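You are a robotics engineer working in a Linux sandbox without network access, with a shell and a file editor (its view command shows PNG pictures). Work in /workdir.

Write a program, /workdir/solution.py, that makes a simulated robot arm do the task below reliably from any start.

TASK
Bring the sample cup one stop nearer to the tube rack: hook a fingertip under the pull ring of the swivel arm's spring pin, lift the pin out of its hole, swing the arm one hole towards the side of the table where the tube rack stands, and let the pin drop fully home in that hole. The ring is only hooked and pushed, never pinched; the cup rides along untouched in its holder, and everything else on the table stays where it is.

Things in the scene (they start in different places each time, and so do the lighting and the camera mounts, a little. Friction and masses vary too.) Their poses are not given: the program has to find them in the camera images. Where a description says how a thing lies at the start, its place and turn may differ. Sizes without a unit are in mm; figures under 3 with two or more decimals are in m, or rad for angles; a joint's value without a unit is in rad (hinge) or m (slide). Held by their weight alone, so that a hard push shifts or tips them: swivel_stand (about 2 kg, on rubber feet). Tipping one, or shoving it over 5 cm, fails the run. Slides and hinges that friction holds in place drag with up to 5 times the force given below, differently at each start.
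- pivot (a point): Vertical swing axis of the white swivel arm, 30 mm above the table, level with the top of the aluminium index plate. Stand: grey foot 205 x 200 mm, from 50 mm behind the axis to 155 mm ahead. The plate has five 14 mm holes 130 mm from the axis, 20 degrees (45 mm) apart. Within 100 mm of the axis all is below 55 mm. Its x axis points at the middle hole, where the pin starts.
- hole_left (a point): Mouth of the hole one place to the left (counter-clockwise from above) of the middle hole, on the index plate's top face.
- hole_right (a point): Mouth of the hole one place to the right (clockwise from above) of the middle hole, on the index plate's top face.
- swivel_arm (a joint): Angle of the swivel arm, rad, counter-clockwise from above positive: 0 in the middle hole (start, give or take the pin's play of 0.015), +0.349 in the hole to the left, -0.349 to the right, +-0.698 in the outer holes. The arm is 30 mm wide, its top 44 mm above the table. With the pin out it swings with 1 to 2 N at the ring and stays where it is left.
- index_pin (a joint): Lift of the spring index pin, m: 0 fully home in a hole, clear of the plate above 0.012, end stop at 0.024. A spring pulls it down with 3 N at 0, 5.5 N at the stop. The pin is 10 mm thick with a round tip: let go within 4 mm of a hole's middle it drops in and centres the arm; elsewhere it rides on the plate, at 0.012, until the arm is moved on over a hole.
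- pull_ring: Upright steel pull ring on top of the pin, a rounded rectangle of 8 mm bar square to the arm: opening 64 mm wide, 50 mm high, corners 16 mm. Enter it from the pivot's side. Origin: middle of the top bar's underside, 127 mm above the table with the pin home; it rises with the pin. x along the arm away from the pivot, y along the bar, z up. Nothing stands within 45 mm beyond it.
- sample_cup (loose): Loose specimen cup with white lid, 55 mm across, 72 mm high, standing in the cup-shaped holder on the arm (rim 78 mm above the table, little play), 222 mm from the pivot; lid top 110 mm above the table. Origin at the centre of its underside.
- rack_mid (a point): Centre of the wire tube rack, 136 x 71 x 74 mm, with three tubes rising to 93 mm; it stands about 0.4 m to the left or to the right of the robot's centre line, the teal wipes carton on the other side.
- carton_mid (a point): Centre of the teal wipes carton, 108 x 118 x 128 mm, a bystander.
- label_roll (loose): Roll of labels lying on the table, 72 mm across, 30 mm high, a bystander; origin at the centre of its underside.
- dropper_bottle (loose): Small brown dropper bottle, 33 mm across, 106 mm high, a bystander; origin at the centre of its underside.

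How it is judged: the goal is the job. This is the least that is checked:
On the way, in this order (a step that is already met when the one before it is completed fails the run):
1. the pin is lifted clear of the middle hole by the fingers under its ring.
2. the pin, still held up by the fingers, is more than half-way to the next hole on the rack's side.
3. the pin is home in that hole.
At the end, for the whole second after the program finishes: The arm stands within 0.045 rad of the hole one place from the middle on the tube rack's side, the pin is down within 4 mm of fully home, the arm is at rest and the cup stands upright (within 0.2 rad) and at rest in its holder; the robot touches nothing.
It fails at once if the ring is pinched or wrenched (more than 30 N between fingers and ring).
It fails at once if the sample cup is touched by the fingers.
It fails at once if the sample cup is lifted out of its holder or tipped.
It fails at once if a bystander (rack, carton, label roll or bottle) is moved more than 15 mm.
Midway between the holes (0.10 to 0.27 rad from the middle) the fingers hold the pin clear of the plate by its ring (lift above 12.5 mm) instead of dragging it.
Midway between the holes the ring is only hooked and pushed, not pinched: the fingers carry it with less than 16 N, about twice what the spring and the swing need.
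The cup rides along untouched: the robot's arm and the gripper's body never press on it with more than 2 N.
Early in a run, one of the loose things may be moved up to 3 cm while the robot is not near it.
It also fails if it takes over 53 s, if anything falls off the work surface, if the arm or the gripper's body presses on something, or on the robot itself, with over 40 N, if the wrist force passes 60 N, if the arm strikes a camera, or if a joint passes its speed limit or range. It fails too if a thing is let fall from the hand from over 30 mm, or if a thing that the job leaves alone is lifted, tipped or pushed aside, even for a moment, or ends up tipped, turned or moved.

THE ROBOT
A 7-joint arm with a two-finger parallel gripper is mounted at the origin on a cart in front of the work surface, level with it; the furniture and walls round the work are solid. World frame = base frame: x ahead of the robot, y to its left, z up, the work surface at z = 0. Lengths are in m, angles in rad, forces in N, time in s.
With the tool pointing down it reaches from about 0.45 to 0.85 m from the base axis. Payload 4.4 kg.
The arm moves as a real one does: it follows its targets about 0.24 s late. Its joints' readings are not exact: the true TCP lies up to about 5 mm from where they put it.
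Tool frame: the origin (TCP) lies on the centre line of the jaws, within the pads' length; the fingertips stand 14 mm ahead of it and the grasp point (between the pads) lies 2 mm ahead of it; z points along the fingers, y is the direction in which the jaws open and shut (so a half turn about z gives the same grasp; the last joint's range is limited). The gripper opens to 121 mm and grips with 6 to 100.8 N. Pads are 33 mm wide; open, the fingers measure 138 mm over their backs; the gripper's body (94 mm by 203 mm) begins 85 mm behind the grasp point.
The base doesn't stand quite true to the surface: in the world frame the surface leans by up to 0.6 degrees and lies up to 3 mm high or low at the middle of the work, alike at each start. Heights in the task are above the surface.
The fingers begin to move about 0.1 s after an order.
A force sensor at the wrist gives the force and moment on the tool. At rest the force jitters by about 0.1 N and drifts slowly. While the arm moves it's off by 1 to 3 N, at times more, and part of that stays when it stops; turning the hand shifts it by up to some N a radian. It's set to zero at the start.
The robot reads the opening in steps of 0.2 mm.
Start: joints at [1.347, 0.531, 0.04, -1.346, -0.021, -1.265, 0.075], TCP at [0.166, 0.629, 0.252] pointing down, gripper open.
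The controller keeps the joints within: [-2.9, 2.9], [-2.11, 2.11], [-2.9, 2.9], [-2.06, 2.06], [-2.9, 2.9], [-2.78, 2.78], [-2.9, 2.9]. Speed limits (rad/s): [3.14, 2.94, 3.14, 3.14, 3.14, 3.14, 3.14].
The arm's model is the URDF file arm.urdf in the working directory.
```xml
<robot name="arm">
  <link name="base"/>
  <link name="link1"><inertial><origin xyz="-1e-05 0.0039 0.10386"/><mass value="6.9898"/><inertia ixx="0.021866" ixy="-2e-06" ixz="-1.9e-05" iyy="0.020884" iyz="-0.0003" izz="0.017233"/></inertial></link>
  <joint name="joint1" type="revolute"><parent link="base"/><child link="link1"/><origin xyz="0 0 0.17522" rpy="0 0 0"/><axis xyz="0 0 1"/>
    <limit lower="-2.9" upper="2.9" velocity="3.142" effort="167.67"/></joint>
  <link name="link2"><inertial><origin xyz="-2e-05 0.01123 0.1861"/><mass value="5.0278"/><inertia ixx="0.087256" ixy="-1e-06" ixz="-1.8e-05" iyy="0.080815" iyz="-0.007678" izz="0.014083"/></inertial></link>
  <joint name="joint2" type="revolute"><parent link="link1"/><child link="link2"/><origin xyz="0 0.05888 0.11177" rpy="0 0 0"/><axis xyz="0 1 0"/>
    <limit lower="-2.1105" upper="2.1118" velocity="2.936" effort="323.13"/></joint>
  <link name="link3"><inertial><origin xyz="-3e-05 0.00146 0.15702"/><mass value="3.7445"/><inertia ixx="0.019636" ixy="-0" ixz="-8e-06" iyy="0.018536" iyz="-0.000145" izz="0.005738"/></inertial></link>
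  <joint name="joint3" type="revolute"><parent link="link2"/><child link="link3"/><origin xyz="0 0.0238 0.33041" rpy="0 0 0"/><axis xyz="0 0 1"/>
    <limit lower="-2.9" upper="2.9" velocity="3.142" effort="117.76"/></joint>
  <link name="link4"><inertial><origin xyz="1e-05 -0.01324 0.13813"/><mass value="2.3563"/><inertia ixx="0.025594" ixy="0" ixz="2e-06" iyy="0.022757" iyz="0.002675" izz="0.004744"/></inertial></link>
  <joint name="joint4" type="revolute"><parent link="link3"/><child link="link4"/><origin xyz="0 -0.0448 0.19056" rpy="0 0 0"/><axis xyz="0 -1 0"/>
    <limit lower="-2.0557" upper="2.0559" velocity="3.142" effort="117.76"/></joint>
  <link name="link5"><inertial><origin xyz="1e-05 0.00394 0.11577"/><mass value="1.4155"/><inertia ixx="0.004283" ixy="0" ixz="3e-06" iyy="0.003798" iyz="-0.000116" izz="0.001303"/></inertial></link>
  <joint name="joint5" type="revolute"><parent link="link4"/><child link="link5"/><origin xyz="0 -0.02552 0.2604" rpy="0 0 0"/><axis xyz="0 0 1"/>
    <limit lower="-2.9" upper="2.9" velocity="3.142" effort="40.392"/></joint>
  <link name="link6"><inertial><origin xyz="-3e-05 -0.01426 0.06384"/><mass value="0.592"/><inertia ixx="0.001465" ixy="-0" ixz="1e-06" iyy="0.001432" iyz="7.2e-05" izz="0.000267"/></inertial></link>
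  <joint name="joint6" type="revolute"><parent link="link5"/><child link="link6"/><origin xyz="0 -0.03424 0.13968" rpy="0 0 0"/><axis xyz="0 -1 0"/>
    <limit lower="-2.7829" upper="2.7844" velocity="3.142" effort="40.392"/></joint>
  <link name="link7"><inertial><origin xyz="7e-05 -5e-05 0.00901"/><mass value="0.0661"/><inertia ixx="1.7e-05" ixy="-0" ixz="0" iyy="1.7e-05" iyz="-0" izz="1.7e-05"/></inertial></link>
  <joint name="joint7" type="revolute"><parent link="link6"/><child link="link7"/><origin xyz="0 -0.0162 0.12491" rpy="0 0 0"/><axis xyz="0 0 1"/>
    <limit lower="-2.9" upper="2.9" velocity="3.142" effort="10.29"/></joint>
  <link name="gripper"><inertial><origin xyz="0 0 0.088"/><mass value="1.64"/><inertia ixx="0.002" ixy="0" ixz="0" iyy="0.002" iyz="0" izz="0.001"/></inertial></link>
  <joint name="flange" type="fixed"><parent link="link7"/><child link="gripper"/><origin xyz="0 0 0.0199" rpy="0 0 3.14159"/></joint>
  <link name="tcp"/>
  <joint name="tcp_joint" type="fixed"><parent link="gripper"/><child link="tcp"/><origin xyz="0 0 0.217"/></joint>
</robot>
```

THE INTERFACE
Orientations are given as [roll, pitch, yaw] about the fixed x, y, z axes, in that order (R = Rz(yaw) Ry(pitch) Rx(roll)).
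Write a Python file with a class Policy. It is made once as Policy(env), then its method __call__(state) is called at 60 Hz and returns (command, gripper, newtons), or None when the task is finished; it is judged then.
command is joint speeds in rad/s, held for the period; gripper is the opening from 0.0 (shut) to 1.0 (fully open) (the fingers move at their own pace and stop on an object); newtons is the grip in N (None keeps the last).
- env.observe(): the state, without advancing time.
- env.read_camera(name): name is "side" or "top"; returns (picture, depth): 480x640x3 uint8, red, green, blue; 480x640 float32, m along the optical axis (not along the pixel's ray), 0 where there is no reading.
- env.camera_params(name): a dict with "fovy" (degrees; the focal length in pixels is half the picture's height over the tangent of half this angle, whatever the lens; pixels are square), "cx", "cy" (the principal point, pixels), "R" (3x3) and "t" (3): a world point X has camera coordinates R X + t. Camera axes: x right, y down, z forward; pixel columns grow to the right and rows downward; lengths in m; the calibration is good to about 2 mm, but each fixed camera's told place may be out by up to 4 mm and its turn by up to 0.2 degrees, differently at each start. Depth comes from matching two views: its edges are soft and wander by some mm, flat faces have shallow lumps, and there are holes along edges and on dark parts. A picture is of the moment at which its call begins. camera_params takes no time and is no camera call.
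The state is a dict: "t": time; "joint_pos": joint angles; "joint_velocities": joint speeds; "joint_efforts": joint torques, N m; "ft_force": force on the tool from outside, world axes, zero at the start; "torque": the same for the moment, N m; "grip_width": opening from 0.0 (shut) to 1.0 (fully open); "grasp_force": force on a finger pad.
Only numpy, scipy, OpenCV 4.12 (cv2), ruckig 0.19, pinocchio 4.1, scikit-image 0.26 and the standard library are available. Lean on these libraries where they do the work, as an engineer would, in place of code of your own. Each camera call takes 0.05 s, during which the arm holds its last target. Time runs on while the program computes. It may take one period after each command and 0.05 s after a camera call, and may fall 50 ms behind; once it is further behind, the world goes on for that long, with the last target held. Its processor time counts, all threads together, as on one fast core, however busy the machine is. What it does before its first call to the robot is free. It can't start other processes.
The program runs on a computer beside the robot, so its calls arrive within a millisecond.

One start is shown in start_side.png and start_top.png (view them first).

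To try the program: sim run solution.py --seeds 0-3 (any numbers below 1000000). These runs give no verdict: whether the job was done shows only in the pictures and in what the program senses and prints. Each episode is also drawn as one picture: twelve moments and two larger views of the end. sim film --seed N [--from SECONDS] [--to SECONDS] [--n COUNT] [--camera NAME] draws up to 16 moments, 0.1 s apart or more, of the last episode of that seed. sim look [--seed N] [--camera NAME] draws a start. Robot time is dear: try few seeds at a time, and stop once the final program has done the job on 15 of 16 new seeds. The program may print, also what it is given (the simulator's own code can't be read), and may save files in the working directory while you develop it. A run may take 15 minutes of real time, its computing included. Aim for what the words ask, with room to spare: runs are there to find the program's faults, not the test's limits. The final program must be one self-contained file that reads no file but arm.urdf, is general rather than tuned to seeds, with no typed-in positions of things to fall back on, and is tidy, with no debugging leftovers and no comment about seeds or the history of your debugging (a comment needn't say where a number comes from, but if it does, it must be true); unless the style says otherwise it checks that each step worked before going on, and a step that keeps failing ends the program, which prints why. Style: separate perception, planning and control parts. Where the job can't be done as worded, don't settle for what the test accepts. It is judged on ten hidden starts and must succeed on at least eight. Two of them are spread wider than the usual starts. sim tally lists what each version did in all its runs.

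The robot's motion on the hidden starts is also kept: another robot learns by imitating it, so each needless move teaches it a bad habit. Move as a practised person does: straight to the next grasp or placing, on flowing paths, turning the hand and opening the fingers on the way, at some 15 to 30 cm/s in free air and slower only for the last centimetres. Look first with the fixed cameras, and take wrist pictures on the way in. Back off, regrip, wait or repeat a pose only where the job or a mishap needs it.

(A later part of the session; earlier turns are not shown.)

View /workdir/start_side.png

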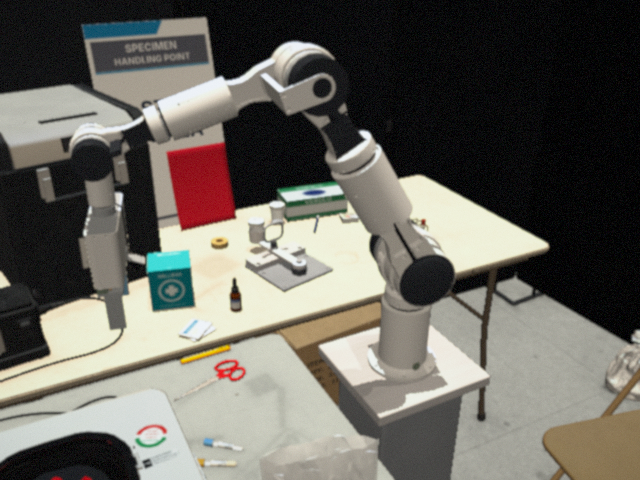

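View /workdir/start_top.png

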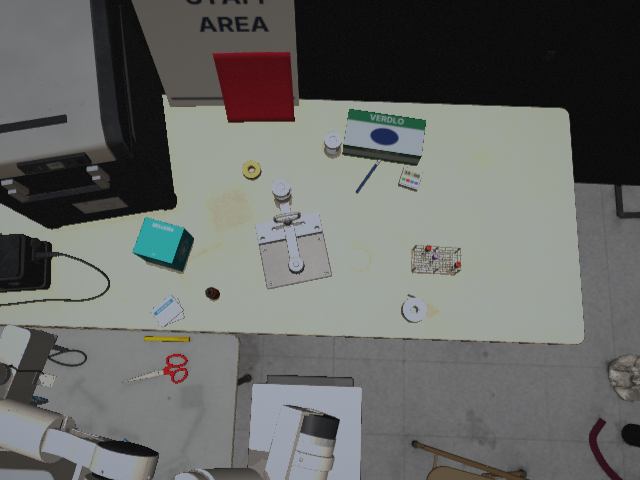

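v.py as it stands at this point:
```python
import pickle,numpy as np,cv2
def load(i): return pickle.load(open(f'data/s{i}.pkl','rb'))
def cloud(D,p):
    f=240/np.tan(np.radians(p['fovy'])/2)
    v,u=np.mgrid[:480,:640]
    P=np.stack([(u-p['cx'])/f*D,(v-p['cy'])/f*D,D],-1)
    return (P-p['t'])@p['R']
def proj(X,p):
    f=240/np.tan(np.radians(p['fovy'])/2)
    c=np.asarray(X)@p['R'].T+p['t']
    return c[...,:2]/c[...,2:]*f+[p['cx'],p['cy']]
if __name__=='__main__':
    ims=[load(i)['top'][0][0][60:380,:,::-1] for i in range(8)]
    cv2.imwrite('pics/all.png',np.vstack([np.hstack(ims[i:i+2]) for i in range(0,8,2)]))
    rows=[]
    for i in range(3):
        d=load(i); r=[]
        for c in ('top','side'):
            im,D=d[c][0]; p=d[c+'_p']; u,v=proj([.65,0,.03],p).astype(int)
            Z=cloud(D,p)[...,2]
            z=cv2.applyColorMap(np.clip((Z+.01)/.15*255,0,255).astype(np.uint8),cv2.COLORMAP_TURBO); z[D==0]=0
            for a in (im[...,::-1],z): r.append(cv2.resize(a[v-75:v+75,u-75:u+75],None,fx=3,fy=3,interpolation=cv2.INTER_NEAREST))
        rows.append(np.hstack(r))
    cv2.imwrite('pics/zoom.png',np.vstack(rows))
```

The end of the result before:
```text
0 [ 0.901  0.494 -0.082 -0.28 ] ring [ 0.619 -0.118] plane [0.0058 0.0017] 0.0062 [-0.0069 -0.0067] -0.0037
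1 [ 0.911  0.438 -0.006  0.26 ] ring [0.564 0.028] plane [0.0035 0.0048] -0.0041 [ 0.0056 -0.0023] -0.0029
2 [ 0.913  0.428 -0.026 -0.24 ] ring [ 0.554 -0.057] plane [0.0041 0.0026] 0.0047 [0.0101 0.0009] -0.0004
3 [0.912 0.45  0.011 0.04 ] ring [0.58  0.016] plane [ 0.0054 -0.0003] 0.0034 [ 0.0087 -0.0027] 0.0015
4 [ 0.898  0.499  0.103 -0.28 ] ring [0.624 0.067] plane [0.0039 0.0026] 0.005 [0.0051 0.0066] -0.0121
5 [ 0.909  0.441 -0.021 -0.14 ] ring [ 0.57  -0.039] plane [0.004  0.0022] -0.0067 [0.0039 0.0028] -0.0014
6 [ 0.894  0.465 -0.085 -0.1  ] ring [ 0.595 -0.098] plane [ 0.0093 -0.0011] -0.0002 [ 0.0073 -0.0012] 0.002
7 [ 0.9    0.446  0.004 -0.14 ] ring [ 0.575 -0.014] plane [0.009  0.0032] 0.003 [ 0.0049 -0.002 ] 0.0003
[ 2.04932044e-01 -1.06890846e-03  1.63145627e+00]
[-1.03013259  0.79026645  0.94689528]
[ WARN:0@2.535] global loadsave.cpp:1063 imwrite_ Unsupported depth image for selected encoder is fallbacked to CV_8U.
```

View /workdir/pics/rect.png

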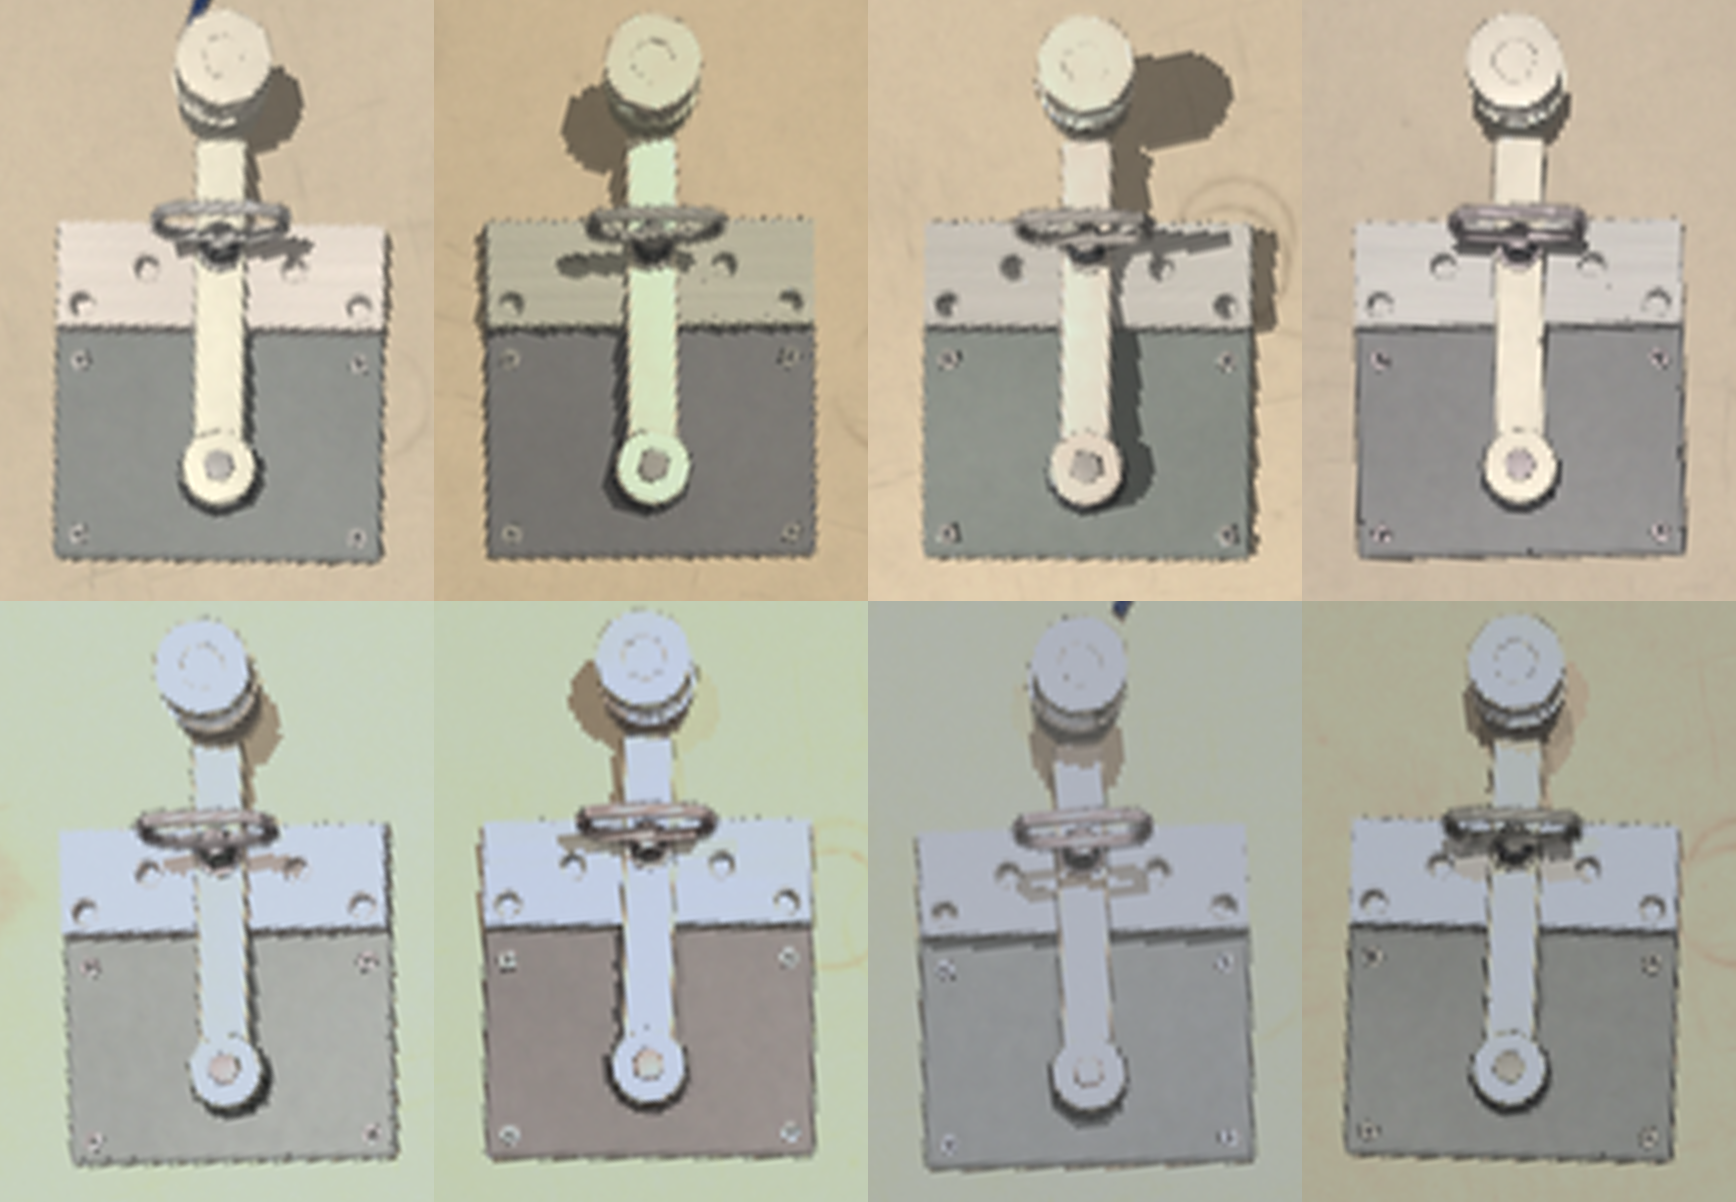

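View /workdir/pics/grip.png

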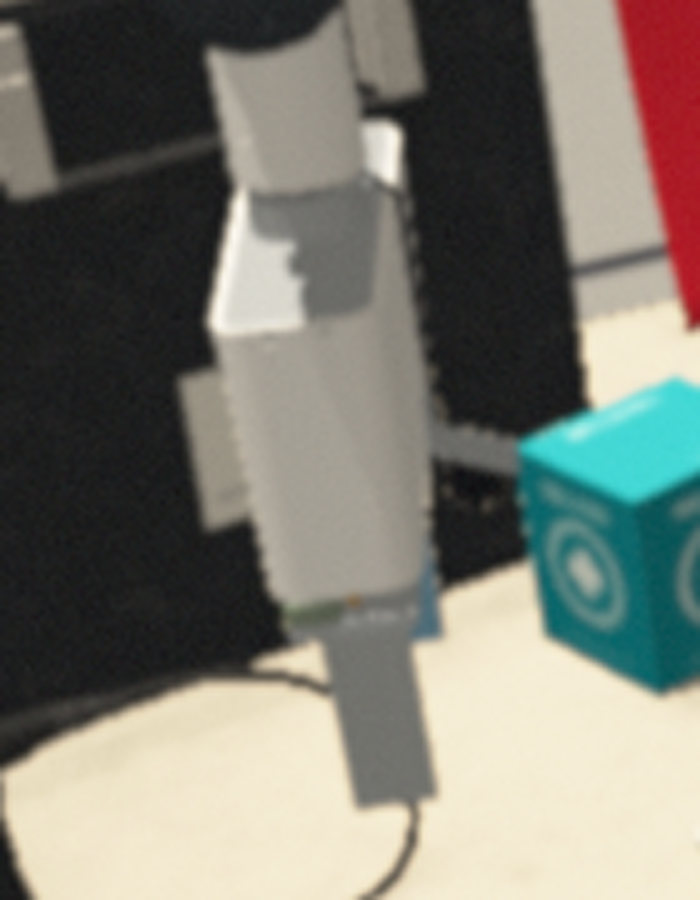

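```bash
cd /workdir; cat > k1.py <<'E'
import numpy as np, pinocchio as pin
from scipy.optimize import minimize
np.set_printoptions(precision=2,suppress=True,linewidth=200)
m=pin.buildModelFromUrdf('arm.urdf'); d=m.createData(); F=m.getFrameId('tcp')
def fk(q): pin.framesForwardKinematics(m,d,q); return d.oMf[F].copy()
q0=np.array([1.347,0.531,0.04,-1.346,-0.021,-1.265,0.075]); print(fk(q0))
def pose(x,y,yaw,al,off,s):
    r=np.array([np.cos(yaw),np.sin(yaw),0]); u=np.array([0,0,1.])
    z=r*np.sin(al)-u*np.cos(al); n=r*np.cos(al)+u*np.sin(al)
    return pin.SE3(np.c_[np.cross(s*n,z),s*n,z],np.array([x,y,.131])+n*(off-.016)+z*(-.025))
def ik(T,q,q3):
    q=q.copy(); q[2]=q3; idx=[0,1,3,4,5,6]
    for i in range(200):
        e=pin.log6(fk(q).actInv(T)).vector
        if np.linalg.norm(e)<1e-6: return q
        J=pin.computeFrameJacobian(m,d,q,F)[:,idx]; dq=np.linalg.solve(J.T@J+1e-5*np.eye(6),J.T@e)
        q[idx]+=dq*min(1,.2/abs(dq).max())
    return q*np.nan
for x in (.53,.56,.62):
  for off in (-.0085,.0605):
    for al in (20,30,35,40,45,50):
        T=pose(x,0,0,np.radians(al),off,1); row=[]
        for q3 in (-1.8,-1.4,-1,-.5,0,.5,1,1.4):
            q=ik(T,np.array([-q3*.7,.3,0,-1.8,0,-.6,-1.]),q3); row.append(q[3])
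        print(x,off,al,np.array(row))
for q3 in (-1.8,-1.4,-1,-.5,0,.5,1,1.4):
    q=ik(pose(.56,0,0,np.radians(35),.06,1),np.array([-q3*.7,.3,0,-1.8,0,-.6,-1.]),q3); fk(q); print(q,d.oMi[4].translation,d.oMi[6].translation)
E
python3 k1.py
```

```text
  R =
    0.255122     0.966909 -0.000221152
    0.966909    -0.255122  4.77912e-05
-1.02111e-05 -0.000226027           -1
  p = 0.165893 0.628353 0.252535

0.53 -0.0085 20 [-2.22 -1.97 -2.   -2.1  -2.24 -2.35 -2.44 -2.49]
0.53 -0.0085 30 [-2.4  -2.13 -2.14 -2.22   nan -2.51 -2.63 -2.68]
0.53 -0.0085 35 [-2.48 -2.21 -2.22 -2.28 -2.41 -2.43 -2.49 -2.53]
0.53 -0.0085 40 [-2.55 -2.3  -2.32 -2.52 -2.53 -2.57 -2.61 -2.64]
0.53 -0.0085 45 [-2.62 -2.39 -2.41 -2.59 -2.62 -2.66 -2.71 -2.73]
0.53 -0.0085 50 [-2.69 -2.47 -2.67 -2.66 -2.7  -2.75 -2.8  -2.82]
0.53 0.0605 20 [-2.04 -1.79 -1.83 -1.93 -2.05 -2.17 -2.26 -2.32]
0.53 0.0605 30 [-2.23 -1.96 -1.98 -2.08 -2.26 -2.4  -2.48 -2.52]
0.53 0.0605 35 [-2.31 -2.04 -2.06 -2.13   nan   nan -2.54 -2.59]
0.53 0.0605 40 [-2.39 -2.13 -2.14 -2.19 -2.31 -2.45 -2.58 -2.44]
0.53 0.0605 45 [-2.46 -2.22 -2.23 -2.43 -2.44 -2.48 -2.53 -2.55]
0.53 0.0605 50 [-2.53 -2.31 -2.33 -2.5  -2.53 -2.58 -2.63 -2.66]
0.56 -0.0085 20 [-2.16 -1.9  -1.93 -2.03 -2.17 -2.29 -2.38 -2.43]
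0.56 -0.0085 30 [-2.33 -2.06 -2.08 -2.15   nan -2.49 -2.58 -2.62]
0.56 -0.0085 35 [-2.41 -2.15 -2.16 -2.21 -2.32 -2.51 -2.63 -2.68]
0.56 -0.0085 40 [-2.48 -2.23 -2.25 -2.45 -2.46 -2.49 -2.69 -2.55]
0.56 -0.0085 45 [-2.55 -2.32 -2.34 -2.52 -2.54 -2.59 -2.63 -2.65]
0.56 -0.0085 50 [-2.61 -2.4  -2.43 -2.59 -2.62 -2.67 -2.72 -2.74]
0.56 0.0605 20 [-1.97 -1.72 -1.75 -1.85 -1.98 -2.1  -2.2  -2.25]
0.56 0.0605 30 [-2.16 -1.89 -1.91 -2.01 -2.18 -2.33 -2.41 -2.45]
0.56 0.0605 35 [-2.24 -1.97 -1.99 -2.07   nan -2.4  -2.49 -2.53]
0.56 0.0605 40 [-2.32 -2.06 -2.07 -2.12   nan -2.41 -2.54 -2.6 ]
0.56 0.0605 45 [-2.4  -2.15 -2.16 -2.37 -2.37 -2.41 -2.6  -2.47]
0.56 0.0605 50 [-2.47 -2.24 -2.26 -2.44 -2.46 -2.51 -2.56 -2.58]
0.62 -0.0085 20 [-2.01 -1.75 -1.78 -1.88 -2.02 -2.15 -2.25 -2.3 ]
0.62 -0.0085 30 [-2.19 -1.92 -1.94 -2.02   nan -2.39 -2.45 -2.48]
0.62 -0.0085 35 [-2.27 -2.01 -2.02 -2.07   nan -2.41 -2.51 -2.56]
0.62 -0.0085 40 [-2.34 -2.09 -2.1  -2.17 -2.31 -2.46 -2.57 -2.62]
0.62 -0.0085 45 [-2.41 -2.17 -2.19 -2.39 -2.4  -2.52 -2.63 -2.68]
0.62 -0.0085 50 [-2.46 -2.25 -2.28 -2.45 -2.48 -2.52 -2.68 -2.58]
0.62 0.0605 20 [-1.82 -1.57 -1.6  -1.69 -1.83 -1.95 -2.06 -2.11]
0.62 0.0605 30 [-2.01 -1.75 -1.77 -1.86 -2.03 -2.18 -2.27 -2.31]
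0.62 0.0605 35 [-2.1  -1.83 -1.85 -1.93   nan -2.3  -2.36 -2.4 ]
0.62 0.0605 40 [-2.18 -1.92 -1.93 -1.99   nan -2.32 -2.43 -2.47]
0.62 0.0605 45 [-2.26 -2.01 -2.02 -2.08 -2.23 -2.37 -2.48 -2.54]
0.62 0.0605 50 [-2.33 -2.1  -2.12 -2.31 -2.32 -2.44 -2.54 -2.6 ]
[ 2.46 -0.55 -1.8  -2.24 -1.53 -0.78  0.11] [ 0.18 -0.27  0.71] [ 0.36 -0.    0.46]
[ 0.81  0.96 -1.4  -1.97  1.68 -0.96 -2.89] [0.22 0.34 0.62] [0.39 0.   0.48]
[ 0.73  0.61 -1.   -1.99  1.42 -0.51 -2.79] [0.16 0.22 0.73] [0.39 0.01 0.48]
[ 0.46  0.38 -0.5  -2.07  0.89 -0.19 -2.36] [0.13 0.12 0.78] [0.38 0.01 0.48]
[nan nan nan nan nan nan nan] [nan nan nan] [nan nan nan]
[-0.55  0.21  0.5  -2.4  -2.41 -0.07  0.74] [ 0.13 -0.03  0.79] [ 0.36 -0.01  0.47]
[-0.89  0.21  1.   -2.49 -1.96 -0.22  0.39] [ 0.14 -0.07  0.79] [ 0.36 -0.01  0.46]
[-1.13  0.26  1.4  -2.53 -1.75 -0.37  0.26] [ 0.14 -0.13  0.78] [ 0.36 -0.    0.46]
```

```bash
cd /workdir; cat > p2.py <<'E'
from v import *
from scipy import optimize, ndimage
np.set_printoptions(precision=4,suppress=True,linewidth=200)
init=[(0.494,-0.082,-0.28),(0.438,-0.006,0.26),(0.428,-0.026,-0.24),(0.45,0.011,0.04),(0.499,0.103,-0.28),(0.441,-0.021,-0.14),(0.465,-0.085,-0.1),(0.446,0.004,-0.14)]
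def line(a,b,z,n):
    t=np.linspace(.05,.95,n)[:,None]; a=np.r_[a,z];b=np.r_[b,z]
    return a+t*(b-a),np.tile((b-a)/np.linalg.norm(b-a),(n,1))
def circ(x,y,z,r,n):
    t=np.arange(n)*2*np.pi/n
    return np.c_[x+r*np.cos(t),y+r*np.sin(t),t*0+z],np.c_[-np.sin(t),np.cos(t),t*0]
def edges(g):
    zf,x0,x1,w,rh,zh,rl=g
    E=[line((-.05,-.1),(-.05,.1),zf,40),circ(0,0,zh,rh,28),circ(.222,0,.11,rl,34)]
    for s in(1,-1):
        E+=[line((-.05,s*.1),(.08,s*.1),zf,26),line((x0,s*w),(x1,s*w),.03,13),line((x0,s*.025),(x0,s*w),.03,15),line((x1,s*.045),(x1,s*w),.03,11),line((.025,s*.015),(.115,s*.015),.044,18)]
        for k in(1,2): E.append(circ(.13*np.cos(k*.349),s*.13*np.sin(k*.349),.03,.007,9))
    return np.vstack([e[0] for e in E]),np.vstack([e[1] for e in E])
def grads(im,s):
    f=cv2.GaussianBlur(np.log(im.astype('f4')+20),(0,0),s)
    return np.dstack([cv2.Sobel(f,-1,1,0),cv2.Sobel(f,-1,0,1)])/8
def score(G,p,pose,E,ret=False):
    x,y,a=pose; R=np.array([[np.cos(a),-np.sin(a),0],[np.sin(a),np.cos(a),0],[0,0,1]])
    X=E[0]@R.T+[x,y,0]; uv=proj(X,p); t=proj(X+1e-3*E[1]@R.T,p)-uv; t/=np.linalg.norm(t,axis=1)[:,None]
    if ret: return uv
    g=np.stack([ndimage.map_coordinates(G[...,k],uv.T[::-1],order=1) for k in range(6)],1)
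    v=np.linalg.norm(g[:,:3]*t[:,1:]-g[:,3:]*t[:,:1],axis=1)
    return np.mean(v/(v+.15))
g=np.array([.008,.088,.152,.098,.022,.048,.028])
D=[load(i) for i in range(8)]; G={(i,c):grads(D[i][c][0][0],.6) for i in range(8) for c in('top','side')}
P={k:np.array(init[k[0]]) for k in G}
def nm(f,x,st): return optimize.minimize(f,x,method='Nelder-Mead',options=dict(initial_simplex=np.vstack([x,x+np.diag(st)]),xatol=5e-5,fatol=1e-4))
for it in range(3):
    E=edges(g)
    for k in G:
        r=nm(lambda x:-score(G[k],D[k[0]][k[1]+'_p'],x,E),P[k[0],'top'],[.003,.003,.02]); P[k]=r.x
        if it==2: print(k,r.x,round(r.fun,3),r.x-P[k[0],'top'])
    g=nm(lambda g:-sum(score(G[k],D[k[0]][k[1]+'_p'],P[k],E_) for E_ in [edges(g)] for k in G),g,[.002]*7).x; print(g)
o=[]
for i in range(4):
  for c in('top','side'):
    uv=score(None,D[i][c+'_p'],P[i,c],edges(g),True); u,v=uv.mean(0).astype(int)-[60,70]
    im=cv2.resize(D[i][c][0][0][v:v+120,u:u+120,::-1],None,fx=4,fy=4,interpolation=cv2.INTER_CUBIC)
    for a,b in (uv-[u,v]+.5)*4: cv2.circle(im,(int(a),int(b)),1,(0,0,255),-1)
    o.append(im)
cv2.imwrite('pics/fit.png',np.vstack([np.hstack(o[:4]),np.hstack(o[4:])]))
E
python3 p2.py
```

View /workdir/pics/fit.png

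```text
[0.0077 0.0885 0.1494 0.0967 0.0207 0.045  0.0262]
[0.0074 0.0885 0.149  0.0966 0.0207 0.0449 0.0261]
(0, 'top') [ 0.4912 -0.0827 -0.2939] -0.546 [0. 0. 0.]
(0, 'side') [ 0.4648 -0.0676 -0.2962] -0.445 [-0.0264  0.0152 -0.0023]
(1, 'top') [ 0.4354 -0.0069  0.2665] -0.575 [0. 0. 0.]
(1, 'side') [ 0.4305 -0.0117  0.2536] -0.488 [-0.0049 -0.0049 -0.0129]
(2, 'top') [ 0.4248 -0.0272 -0.2413] -0.57 [0. 0. 0.]
(2, 'side') [ 0.4184 -0.0161 -0.2417] -0.402 [-0.0064  0.011  -0.0004]
(3, 'top') [0.4486 0.0103 0.0524] -0.515 [0. 0. 0.]
(3, 'side') [0.4471 0.0123 0.0408] -0.501 [-0.0015  0.002  -0.0117]
(4, 'top') [ 0.4937  0.098  -0.2511] -0.499 [0. 0. 0.]
(4, 'side') [ 0.4932  0.1029 -0.2615] -0.388 [-0.0005  0.0049 -0.0104]
(5, 'top') [ 0.4387 -0.0195 -0.1302] -0.544 [0. 0. 0.]
(5, 'side') [ 0.4349 -0.0151 -0.139 ] -0.532 [-0.0038  0.0043 -0.0089]
(6, 'top') [ 0.4589 -0.0864 -0.0765] -0.452 [0. 0. 0.]
(6, 'side') [ 0.4561 -0.0835 -0.0873] -0.47 [-0.0028  0.0029 -0.0108]
(7, 'top') [ 0.4445  0.0102 -0.1608] -0.518 [0. 0. 0.]
(7, 'side') [ 0.4454  0.014  -0.1791] -0.495 [ 0.0009  0.0038 -0.0183]
[0.0069 0.0886 0.1492 0.0966 0.0206 0.0449 0.0261]
```

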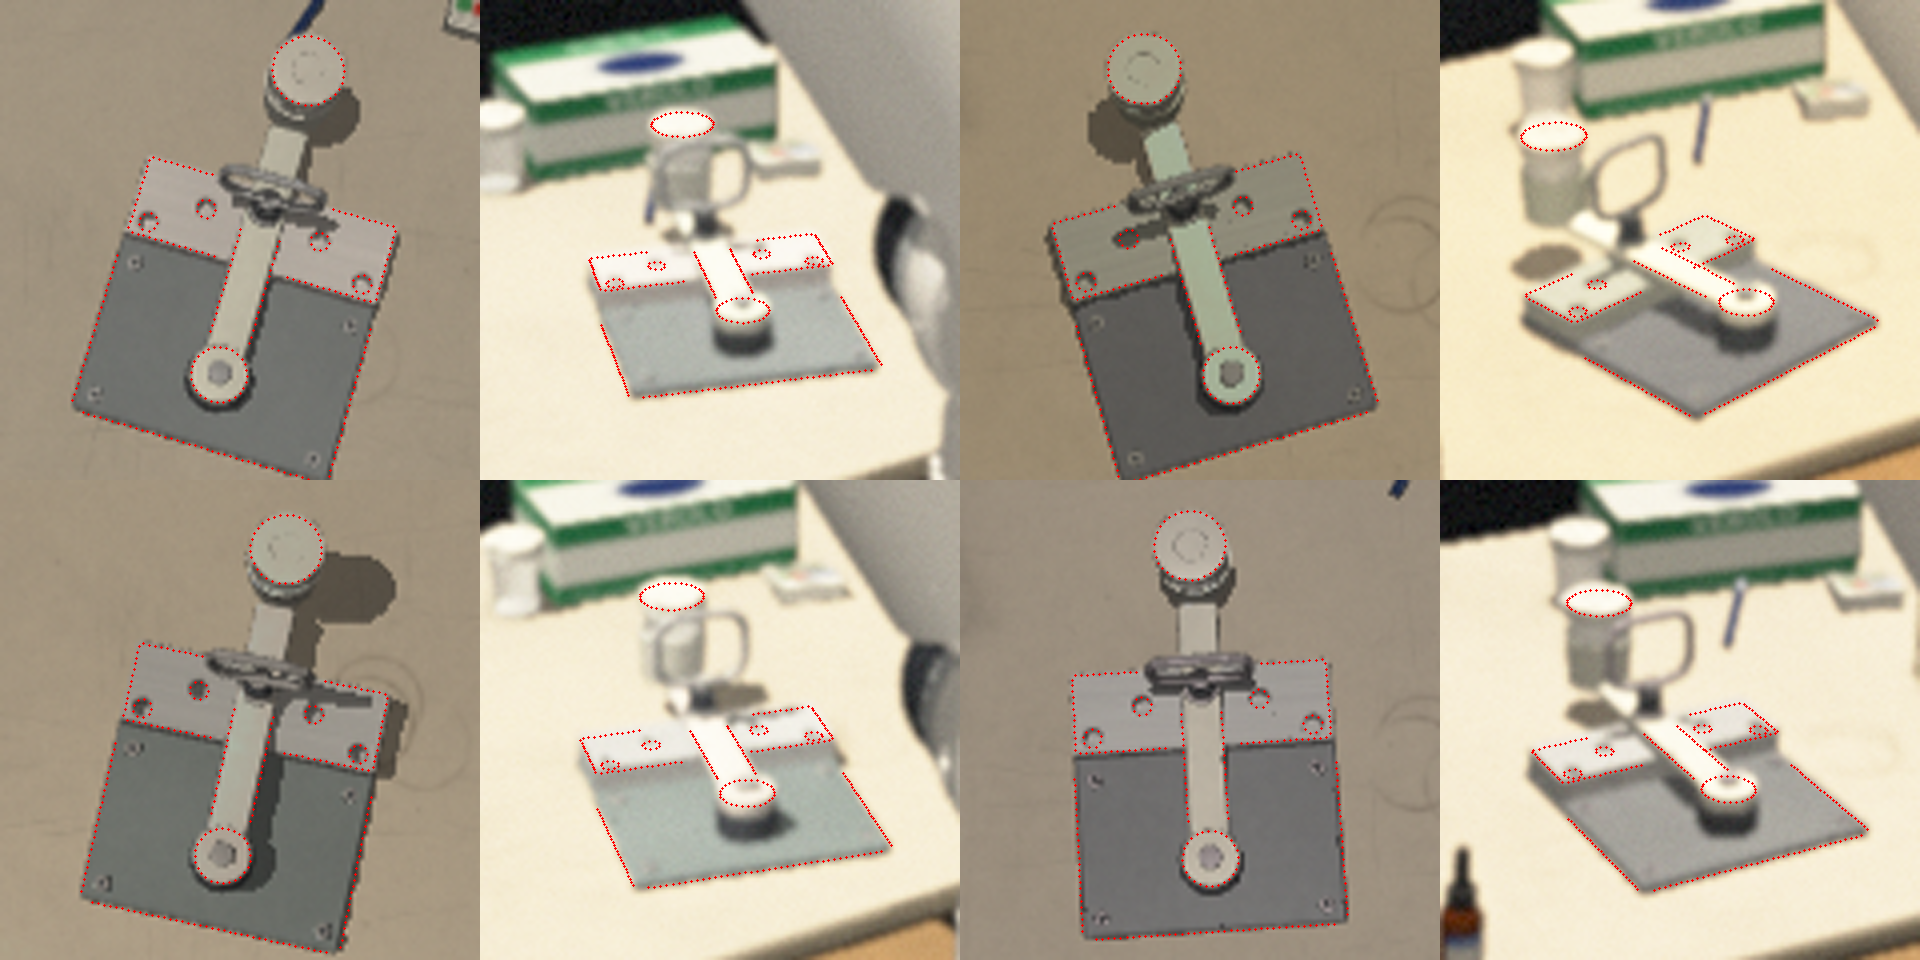

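```bash
cd /workdir; cat > percep.py <<'E'
import cv2
import numpy as np
import pinocchio as pin
from ruckig import InputParameter, OutputParameter, Result, Ruckig, Synchronization, Trajectory
from scipy import ndimage, optimize
from scipy.interpolate import BPoly
from scipy.spatial.transform import Rotation, Slerp

DT = 1 / 60
UP = np.array([0.0, 0.0, 1.0])

# The stand's frame: origin on the table under the pivot, x towards the middle hole.
HOLE_STEP = np.radians(20)
PIN_RADIUS = 0.130
CUP_RADIUS = 0.222
FOOT_BACK, FOOT_FRONT, FOOT_HALF, FOOT_TOP = -0.050, 0.155, 0.100, 0.007
PLATE_BACK, PLATE_FRONT, PLATE_HALF, PLATE_TOP = 0.0885, 0.149, 0.0966, 0.030
ARM_HALF, ARM_TOP, HUB_HALF = 0.015, 0.044, 0.0207
LID_HALF, LID_TOP = 0.0262, 0.110
BAR_HALF, BAR_HEIGHT = 0.004, 0.131


class Failure(Exception):
    """A step that cannot be completed; the message says why."""


def turn(angle):
    return pin.rpy.rpyToMatrix(0.0, 0.0, float(angle))


# ---------------------------------------------------------------- perception

class View:
    """One colour and depth picture with its camera's geometry."""

    def __init__(self, env, name):
        self.picture, self.depth = env.read_camera(name)
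        params = env.camera_params(name)
        self.R, self.t = np.asarray(params["R"]), np.asarray(params["t"])
        self.focal = self.depth.shape[0] / 2 / np.tan(np.radians(params["fovy"]) / 2)
        self.centre = np.array([params["cx"], params["cy"]])
        smooth = cv2.GaussianBlur(np.log(self.picture.astype(np.float32) + 20), (0, 0), 0.6)
        self.gradients = [cv2.Sobel(smooth, -1, *order, scale=1 / 8) for order in ((1, 0), (0, 1))]

    def project(self, points):
        local = points @ self.R.T + self.t
        return local[..., :2] / local[..., 2:] * self.focal + self.centre

    def cloud(self):
        """Points as (x, y, height above the table), and their HSV colours."""
        rows, cols = np.nonzero(self.depth)
        rays = np.c_[(np.c_[cols, rows] - self.centre) / self.focal, np.ones(len(rows))]
        points = (rays * self.depth[rows, cols, None] - self.t) @ self.R
        x, y, z = points.T
        table = points[(x > 0.3) & (x < 0.9) & (abs(y) < 0.5) & (abs(z) < 0.025)][::5]
        if len(table) < 500:
            raise Failure("the table is not visible")
        basis = np.c_[table[:, :2], np.ones(len(table))]
        inliers = slice(None)
        for tolerance in (0.010, 0.006, 0.005, 0.005):
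            plane = np.linalg.lstsq(basis[inliers], table[inliers, 2], rcond=None)[0]
            inliers = abs(basis @ plane - table[:, 2]) < tolerance
        points[:, 2] -= points[:, :2] @ plane[:2] + plane[2]
        return points, cv2.cvtColor(self.picture, cv2.COLOR_RGB2HSV)[rows, cols]

    def edge_support(self, edges, origin, yaw):
        """Mean colour contrast (0 to 1) across the model edges placed at this pose."""
        ends = self.project(edges @ turn(yaw).T + origin)
        along = ends[1] - ends[0]
        along /= np.linalg.norm(along, axis=1, keepdims=True)
        pixels = ends[:1].astype(np.float32)
        gx, gy = (cv2.remap(g, pixels, None, cv2.INTER_LINEAR)[0] for g in self.gradients)
        contrast = np.linalg.norm(gx * along[:, 1:] - gy * along[:, :1], axis=1)
        return float(np.mean(contrast / (contrast + 0.15)))


def line_edge(start, end, height):
    """Edge samples, shape (2, n, 3): points, and the same points 1 mm further along."""
    start, end = np.r_[start, height], np.r_[end, height]
    length = np.linalg.norm(end - start)
    points = start + np.linspace(0.05, 0.95, round(length / 0.005))[:, None] * (end - start)
    return np.stack([points, points + 0.001 * (end - start) / length])


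def circle_edge(centre, radius):
    angles = np.linspace(0, 2 * np.pi, round(2 * np.pi * radius / 0.005), endpoint=False)
    spokes = np.c_[np.cos(angles), np.sin(angles), np.zeros_like(angles)]
    points = np.asarray(centre) + radius * spokes
    return np.stack([points, points + 0.001 * np.cross(UP, spokes)])


def base_edges():
    edges = [line_edge((FOOT_BACK, -FOOT_HALF), (FOOT_BACK, FOOT_HALF), FOOT_TOP)]
    for s in (1, -1):
        edges += [line_edge((FOOT_BACK, s * FOOT_HALF), (0.08, s * FOOT_HALF), FOOT_TOP),
                  line_edge((PLATE_BACK, s * PLATE_HALF), (PLATE_FRONT, s * PLATE_HALF), PLATE_TOP),
                  line_edge((PLATE_BACK, s * 0.025), (PLATE_BACK, s * PLATE_HALF), PLATE_TOP),
                  line_edge((PLATE_FRONT, s * 0.045), (PLATE_FRONT, s * PLATE_HALF), PLATE_TOP)]
        edges += [circle_edge(turn(s * k * HOLE_STEP) @ [PIN_RADIUS, 0, PLATE_TOP], 0.007)
                  for k in (1, 2)]
    return np.concatenate(edges, axis=1)


def arm_edges():
    edges = [circle_edge((0, 0, ARM_TOP), HUB_HALF), circle_edge((CUP_RADIUS, 0, LID_TOP), LID_HALF)]
    edges += [line_edge((0.025, s * ARM_HALF), (0.115, s * ARM_HALF), ARM_TOP) for s in (1, -1)]
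    return np.concatenate(edges, axis=1)


def maximise(score, start, steps):
    simplex = np.vstack([start, start + np.diag(steps)])
    result = optimize.minimize(lambda x: -score(x), start, method="Nelder-Mead",
                               options=dict(initial_simplex=simplex, xatol=2e-4, fatol=1e-3))
    return -result.fun, result.x


def stand_heights(x, y):
    """Height of the stand, as the depth camera sees it from above, at points of its frame."""
    on_foot = (x > FOOT_BACK) & (x < FOOT_FRONT) & (abs(y) < FOOT_HALF)
    on_arm = (x > 0) & (x < CUP_RADIUS) & (abs(y) < ARM_HALF) | (np.hypot(x, y) < HUB_HALF)
    on_ring = (abs(x - PIN_RADIUS) < 0.008) & (abs(y) < 0.04)
    on_lid = np.hypot(x - CUP_RADIUS, y) < LID_HALF
    return np.select([on_lid, on_ring, on_arm, on_foot & (x > PLATE_BACK), on_foot],
                     [LID_TOP, 0.09, ARM_TOP, PLATE_TOP, FOOT_TOP]).astype(np.float32)


def match_stand(points):
    """Rough (x, y, yaw) of the stand, from matching its shape to the table's height map."""
    cell, corner, shape, half, middle = 0.006, np.array([0.15, -0.54]), (150, 180), 30, 0.1
    index = np.round((points[:, :2] - corner) / cell).astype(int)
    inside = np.all((index >= 0) & (index < shape), axis=1)
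    flat = np.ravel_multi_index(index[inside].T, shape)
    total = np.bincount(flat, np.clip(points[inside, 2], 0, 0.13), np.prod(shape))
    count = np.bincount(flat, minlength=np.prod(shape))
    heights = (total / np.maximum(count, 1)).reshape(shape).astype(np.float32)
    gx, gy = np.mgrid[-half:half + 1, -half:half + 1] * cell
    matches = []
    for yaw in np.arange(-1.0, 1.01, 0.04):
        c, s = np.cos(yaw), np.sin(yaw)
        template = cv2.GaussianBlur(stand_heights(c * gx + s * gy + middle, c * gy - s * gx), (0, 0), 0.8)
        _, score, _, place = cv2.minMaxLoc(cv2.matchTemplate(heights, template, cv2.TM_CCOEFF_NORMED))
        xy = corner + (np.array(place[::-1]) + half) * cell - middle * np.array([c, s])
        matches.append((score, *xy, yaw))
    score, *pose = max(matches)
    if score < 0.6:
        raise Failure(f"no swivel stand found (best shape match {score:.2f})")
    return np.array(pose)


def locate_stand(top, side, points):
    """Origin and yaw of the stand: colour edges in each view, weighted by the cameras' accuracy."""
    edges = np.concatenate([base_edges(), arm_edges()], axis=1)
    rough = match_stand(points)
    starts = rough + np.array([[0, 0, 0], [-4, 0, 0], [4, 0, 0], [0, 3, -25], [0, -3, 25]]) * 1e-3
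    support, pose = max((maximise(lambda p: top.edge_support(edges, np.r_[p[:2], 0], p[2]),
                                  start, [0.003, 0.003, 0.02]) for start in starts),
                        key=lambda fit: fit[0])
    if support < 0.3:
        raise Failure(f"the stand's outline does not fit the picture (support {support:.2f})")
    origin, yaw = np.r_[pose[:2], 0], pose[2]

    def side_support(shift):
        return side.edge_support(edges, origin + shift @ side.R[:2], yaw)

    grid = np.mgrid[-6:7, -6:7].reshape(2, -1).T * 0.003
    support, shift = maximise(side_support, max(grid, key=side_support), [0.002, 0.002])
    side_weight = 1 / 0.0045 if support > 0.3 else 0.0
    rows = np.vstack([side.R[:2] * side_weight, top.R[:2] / 0.0035, UP / 0.002])
    correction = np.linalg.lstsq(rows, np.r_[shift * side_weight, 0, 0, 0], rcond=None)[0]
    print('DBG', origin.round(4), round(yaw,4), round(support,2), shift.round(4), correction.round(4))
    return origin + correction, yaw


def rack_side(points, colours):
    """+1 if the tube rack is on the robot's left, else -1: it stands opposite the teal carton."""
    x, y, height = points.T
    hue, saturation, _ = colours.T
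    teal = ((x > 0.3) & (x < 0.9) & (abs(y) > 0.15) & (abs(y) < 0.65) & (height > 0.09)
            & (height < 0.15) & (hue > 78) & (hue < 102) & (saturation > 100))
    if teal.sum() < 150:
        raise Failure("cannot tell the rack's side: the teal carton opposite it is not visible")
    return -int(np.sign(np.median(y[teal])))


def arm_angle(top, origin, yaw):
    """Angle of the swivel arm on its stand, both measured in the same picture."""
    base, arm = base_edges(), arm_edges()

    def base_support(pose):
        return top.edge_support(base, np.r_[pose[:2], 0], pose[2])

    grid = np.r_[origin[:2], yaw] + np.mgrid[-3:4, -3:4, 0:1].reshape(3, -1).T * 0.003
    _, pose = maximise(base_support, max(grid, key=base_support), [0.002, 0.002, 0.01])
    angles = np.arange(-0.8, 0.8, 0.004)
    print('DBG base', pose.round(4))
    return max(angles, key=lambda angle: top.edge_support(arm, np.r_[pose[:2], 0], pose[2] + angle))
E
cat > t1.py <<'E'
from percep import *
from v import load
import time
class Env:
    def __init__(s,d): s.d=d
    def read_camera(s,n): return s.d[n][1]
    def camera_params(s,n): return s.d[n+'_p']
cv2.setNumThreads(1)
for i in range(8):
    e=Env(load(i)); t=time.process_time(); T,S=View(e,'top'),View(e,'side'); p,c=T.cloud(); o,y=locate_stand(T,S,p); print(i,rack_side(p,c),time.process_time()-t,arm_angle(T,o,y))
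E
OMP_NUM_THREADS=1 python3 t1.py
cat percep.py > exp1.py; cat >> exp1.py <<'E'
import pickle
class Policy:
    def __init__(s, env):
        s.env=env; s.m=pin.buildModelFromUrdf('arm.urdf'); s.d=s.m.createData(); s.F=s.m.getFrameId('tcp'); s.g=s.run(); s.log=[]; s.pics={}; s.ph=''; s.c=np.zeros(4)
    def fk(s,q): pin.framesForwardKinematics(s.m,s.d,q); return s.d.oMf[s.F].copy()
    def ik(s,T,q,q3):
        q=q.copy(); q[2]=q3; idx=[0,1,3,4,5,6]
        for i in range(100):
            e=pin.log6(s.fk(q).actInv(T)).vector
            if np.linalg.norm(e)<1e-6: return q
            J=pin.computeFrameJacobian(s.m,s.d,q,s.F)[:,idx]; dq=np.linalg.solve(J.T@J+1e-6*np.eye(6),J.T@e)
            q[idx]+=dq*min(1,.2/abs(dq).max())
        return q*np.nan
    def pose(s,c):
        R=turn(s.yaw+c[0]/.13); r=R[:,0]; al=s.al
        z=r*np.sin(al)-UP*np.cos(al); n=r*np.cos(al)+UP*np.sin(al)
        tip=s.o+R@[.13+c[1],c[2],.131+c[3]]
        return pin.SE3(np.c_[np.cross(-n,z),-n,z],tip+n*.0605-z*.014)
    def to(s,q):
        v=(q-s.q)/DT; s.q=q; return v
    def wait(s,t):
        for i in range(int(t*60)): yield np.zeros(7)
    def snap(s,n): s.pics[n]={c:s.env.read_camera(c) for c in('top','side')}
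    def mv(s,c,v,stop=lambda:False):
        c0=s.c.copy(); c=np.array(c); n=int(np.linalg.norm(c-c0)/v*60)+1
        for i in range(n):
            if stop() or np.linalg.norm(s.st['ft_force']-s.f0)>14: print('stop',s.ph,s.c); return
            s.c=c0+(c-c0)*(i+1)/n; yield s.to(s.ik(s.pose(s.c),s.q,-1.2))
    def run(s):
        s.q=s.st['joint_pos'].copy()
        T,S=View(s.env,'top'),View(s.env,'side'); p,c=T.cloud(); s.o,s.yaw=locate_stand(T,S,p); sd=rack_side(p,c)
        g=np.array([.77,.78,-1.2,-1.97,1.55,-.72,.3])
        for a in range(50,25,-1):
            s.al=np.radians(a); d=np.array([0,np.sin(s.al),0,-np.cos(s.al)]); n=np.array([0,np.cos(s.al),0,np.sin(s.al)])
            pre=-.015*d-.017*n; ins=.038*d-.0135*n; sw=np.array([sd*.13*HOLE_STEP,0,0,0])
            Q=np.array([s.ik(s.pose(c),g,-1.2) for c in(pre,ins,pre+sw,ins+sw)])
            if Q[:,3].min()>-2.02: break
        print(a,Q.round(2))
        q0=s.q.copy()
        for i in range(240):
            t=(i+1)/240; yield s.to(q0+(Q[0]-q0)*t**3*(10-15*t+6*t*t))
        s.c=pre; s.ph='pre'; yield from s.wait(.8); s.snap('pre'); s.f0=s.st['ft_force'].copy()
        s.ph='ins'; yield from s.mv(ins,.04); yield from s.wait(.7); s.snap('ins'); s.f0=s.st['ft_force'].copy()
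        s.ph='seek'; yield from s.mv(ins+[0,0,0,.035],.015,lambda:np.linalg.norm(s.st['ft_force']-s.f0)>3.)
        s.ph='lift'; yield from s.mv(s.c+[0,0,0,.015],.015); yield from s.wait(1); s.snap('lift')
        s.ph='swing'; yield from s.mv(s.c+sw,.025); yield from s.wait(.8); s.snap('swing')
        s.ph='low'; yield from s.mv(np.r_[s.c[0],ins[1:]],.015); yield from s.wait(.6); s.snap('low')
        s.ph='out'; yield from s.mv(s.c-.055*d,.05); yield from s.mv(s.c+[0,0,0,.06],.08); yield from s.wait(.6); s.snap('out')
        pickle.dump(dict(log=s.log,pics=s.pics,o=s.o,yaw=s.yaw,al=s.al,p={c:s.env.camera_params(c) for c in('top','side')}),open('data/e_%d.pkl'%round(s.o[0]*1e4),'wb'))
    def __call__(s,st):
        s.st=st; v=next(s.g,None)
        if v is None: return None
        s.log.append(dict(st,ph=s.ph,c=s.c.copy(),q=s.q.copy())); return v,1.0,None
E
sim run exp1.py --seeds 0-1; ls data pics
```

```text
DBG [ 0.4912 -0.0828  0.    ] -0.2924 0.44 [-0.0001  0.0141] [-0.0023  0.0015 -0.0018]
DBG base [ 0.4914 -0.0827 -0.2911]
0 -1 0.19741674999999992 -0.007999999999999341
DBG [ 0.4354 -0.0068  0.    ] 0.2661 0.49 [0.0072 0.0003] [-0.0014 -0.0023  0.    ]
DBG base [ 0.4355 -0.0067  0.267 ]
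1 1 0.14075875999999998 -0.003999999999999337
DBG [ 0.4248 -0.0272  0.    ] -0.2414 0.4 [-0.0068  0.0052] [ 0.0004  0.0028 -0.0007]
DBG base [ 0.4246 -0.0274 -0.2396]
2 -1 0.1361900599999999 6.661338147750939e-16
DBG [0.4485 0.0103 0.    ] 0.0514 0.5 [-0.0004  0.0003] [ 0.      0.0002 -0.    ]
DBG base [0.4486 0.0102 0.0535]
3 -1 0.12084137999999989 -0.003999999999999337
DBG [0.4937 0.0981 0.    ] -0.2512 0.41 [-0.0023  0.0056] [-0.0005  0.0013 -0.0007]
DBG base [ 0.4936  0.0978 -0.2512]
4 1 0.11871585000000007 0.00400000000000067
DBG [ 0.4387 -0.0194  0.    ] -0.1309 0.53 [-0.0016  0.0023] [-0.0001  0.0008 -0.0003]
DBG base [ 0.4388 -0.0197 -0.1308]
5 1 0.1301704800000001 0.00400000000000067
DBG [ 0.4589 -0.0865  0.    ] -0.0752 0.47 [-0.0003  0.0015] [-0.0002  0.0002 -0.0002]
DBG base [ 0.4588 -0.0863 -0.0775]
6 1 0.1317509499999998 6.661338147750939e-16
DBG [0.4445 0.0102 0.    ] -0.1603 0.51 [-0.0006  0.0045] [-0.0007  0.0006 -0.0006]
DBG base [ 0.4445  0.0102 -0.1589]
7 1 0.1230903699999999 -0.003999999999999337
seed 0: ran (20.35 s, 0.13 s of it while the program computed)
  peaks (forces smoothed over 0.04 s; joint_speed as a share of its limit): {'wrist_N': 7.88, 'joint_speed': 0.3}
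  printed:
    DBG [ 0.4913 -0.0828  0.    ] -0.2924 0.44 [0.     0.0142] [-0.0023  0.0015 -0.0018]
    45 [[ 0.61  0.85 -1.2  -2.    1.93 -0.65  0.09]
     [ 0.55  0.99 -1.2  -1.94  2.02 -0.73  0.09]
     [ 0.71  0.9  -1.2  -1.96  1.68 -0.36  0.69]
     [ 0.61  1.01 -1.2  -1.91  1.85 -0.46  0.56]]
    stop seek [ 0.          0.01732412  0.         -0.016416  ]
seed 1: ran (20.73 s, 0.13 s of it while the program computed)
  peaks (forces smoothed over 0.04 s; joint_speed as a share of its limit): {'wrist_N': 8.77, 'joint_speed': 0.25}
  printed:
    DBG [ 0.4355 -0.0069  0.    ] 0.2669 0.49 [0.0074 0.0002] [-0.0014 -0.0024  0.    ]
    38 [[ 0.71  0.75 -1.2  -2.01  1.67 -0.91 -0.11]
     [ 0.68  0.91 -1.2  -1.98  1.8  -0.99 -0.14]
     [ 0.64  0.78 -1.2  -1.98  1.61 -1.17 -0.38]
     [ 0.65  0.92 -1.2  -1.96  1.74 -1.22 -0.4 ]]
    stop seek [ 0.          0.01275699  0.         -0.01541896]
seed 0 drawn, picture: /workdir/pics/film_10_0.png
seed 1 drawn, picture: /workdir/pics/film_10_1.png
2 run
data:
e_4340.pkl
e_4889.pkl
s0.pkl
s1.pkl
s2.pkl
s3.pkl
s4.pkl
s5.pkl
s6.pkl
s7.pkl

pics:
all.png
film_10_0.png
film_10_1.png
fit.png
grip.png
rect.png
zoom.png
```

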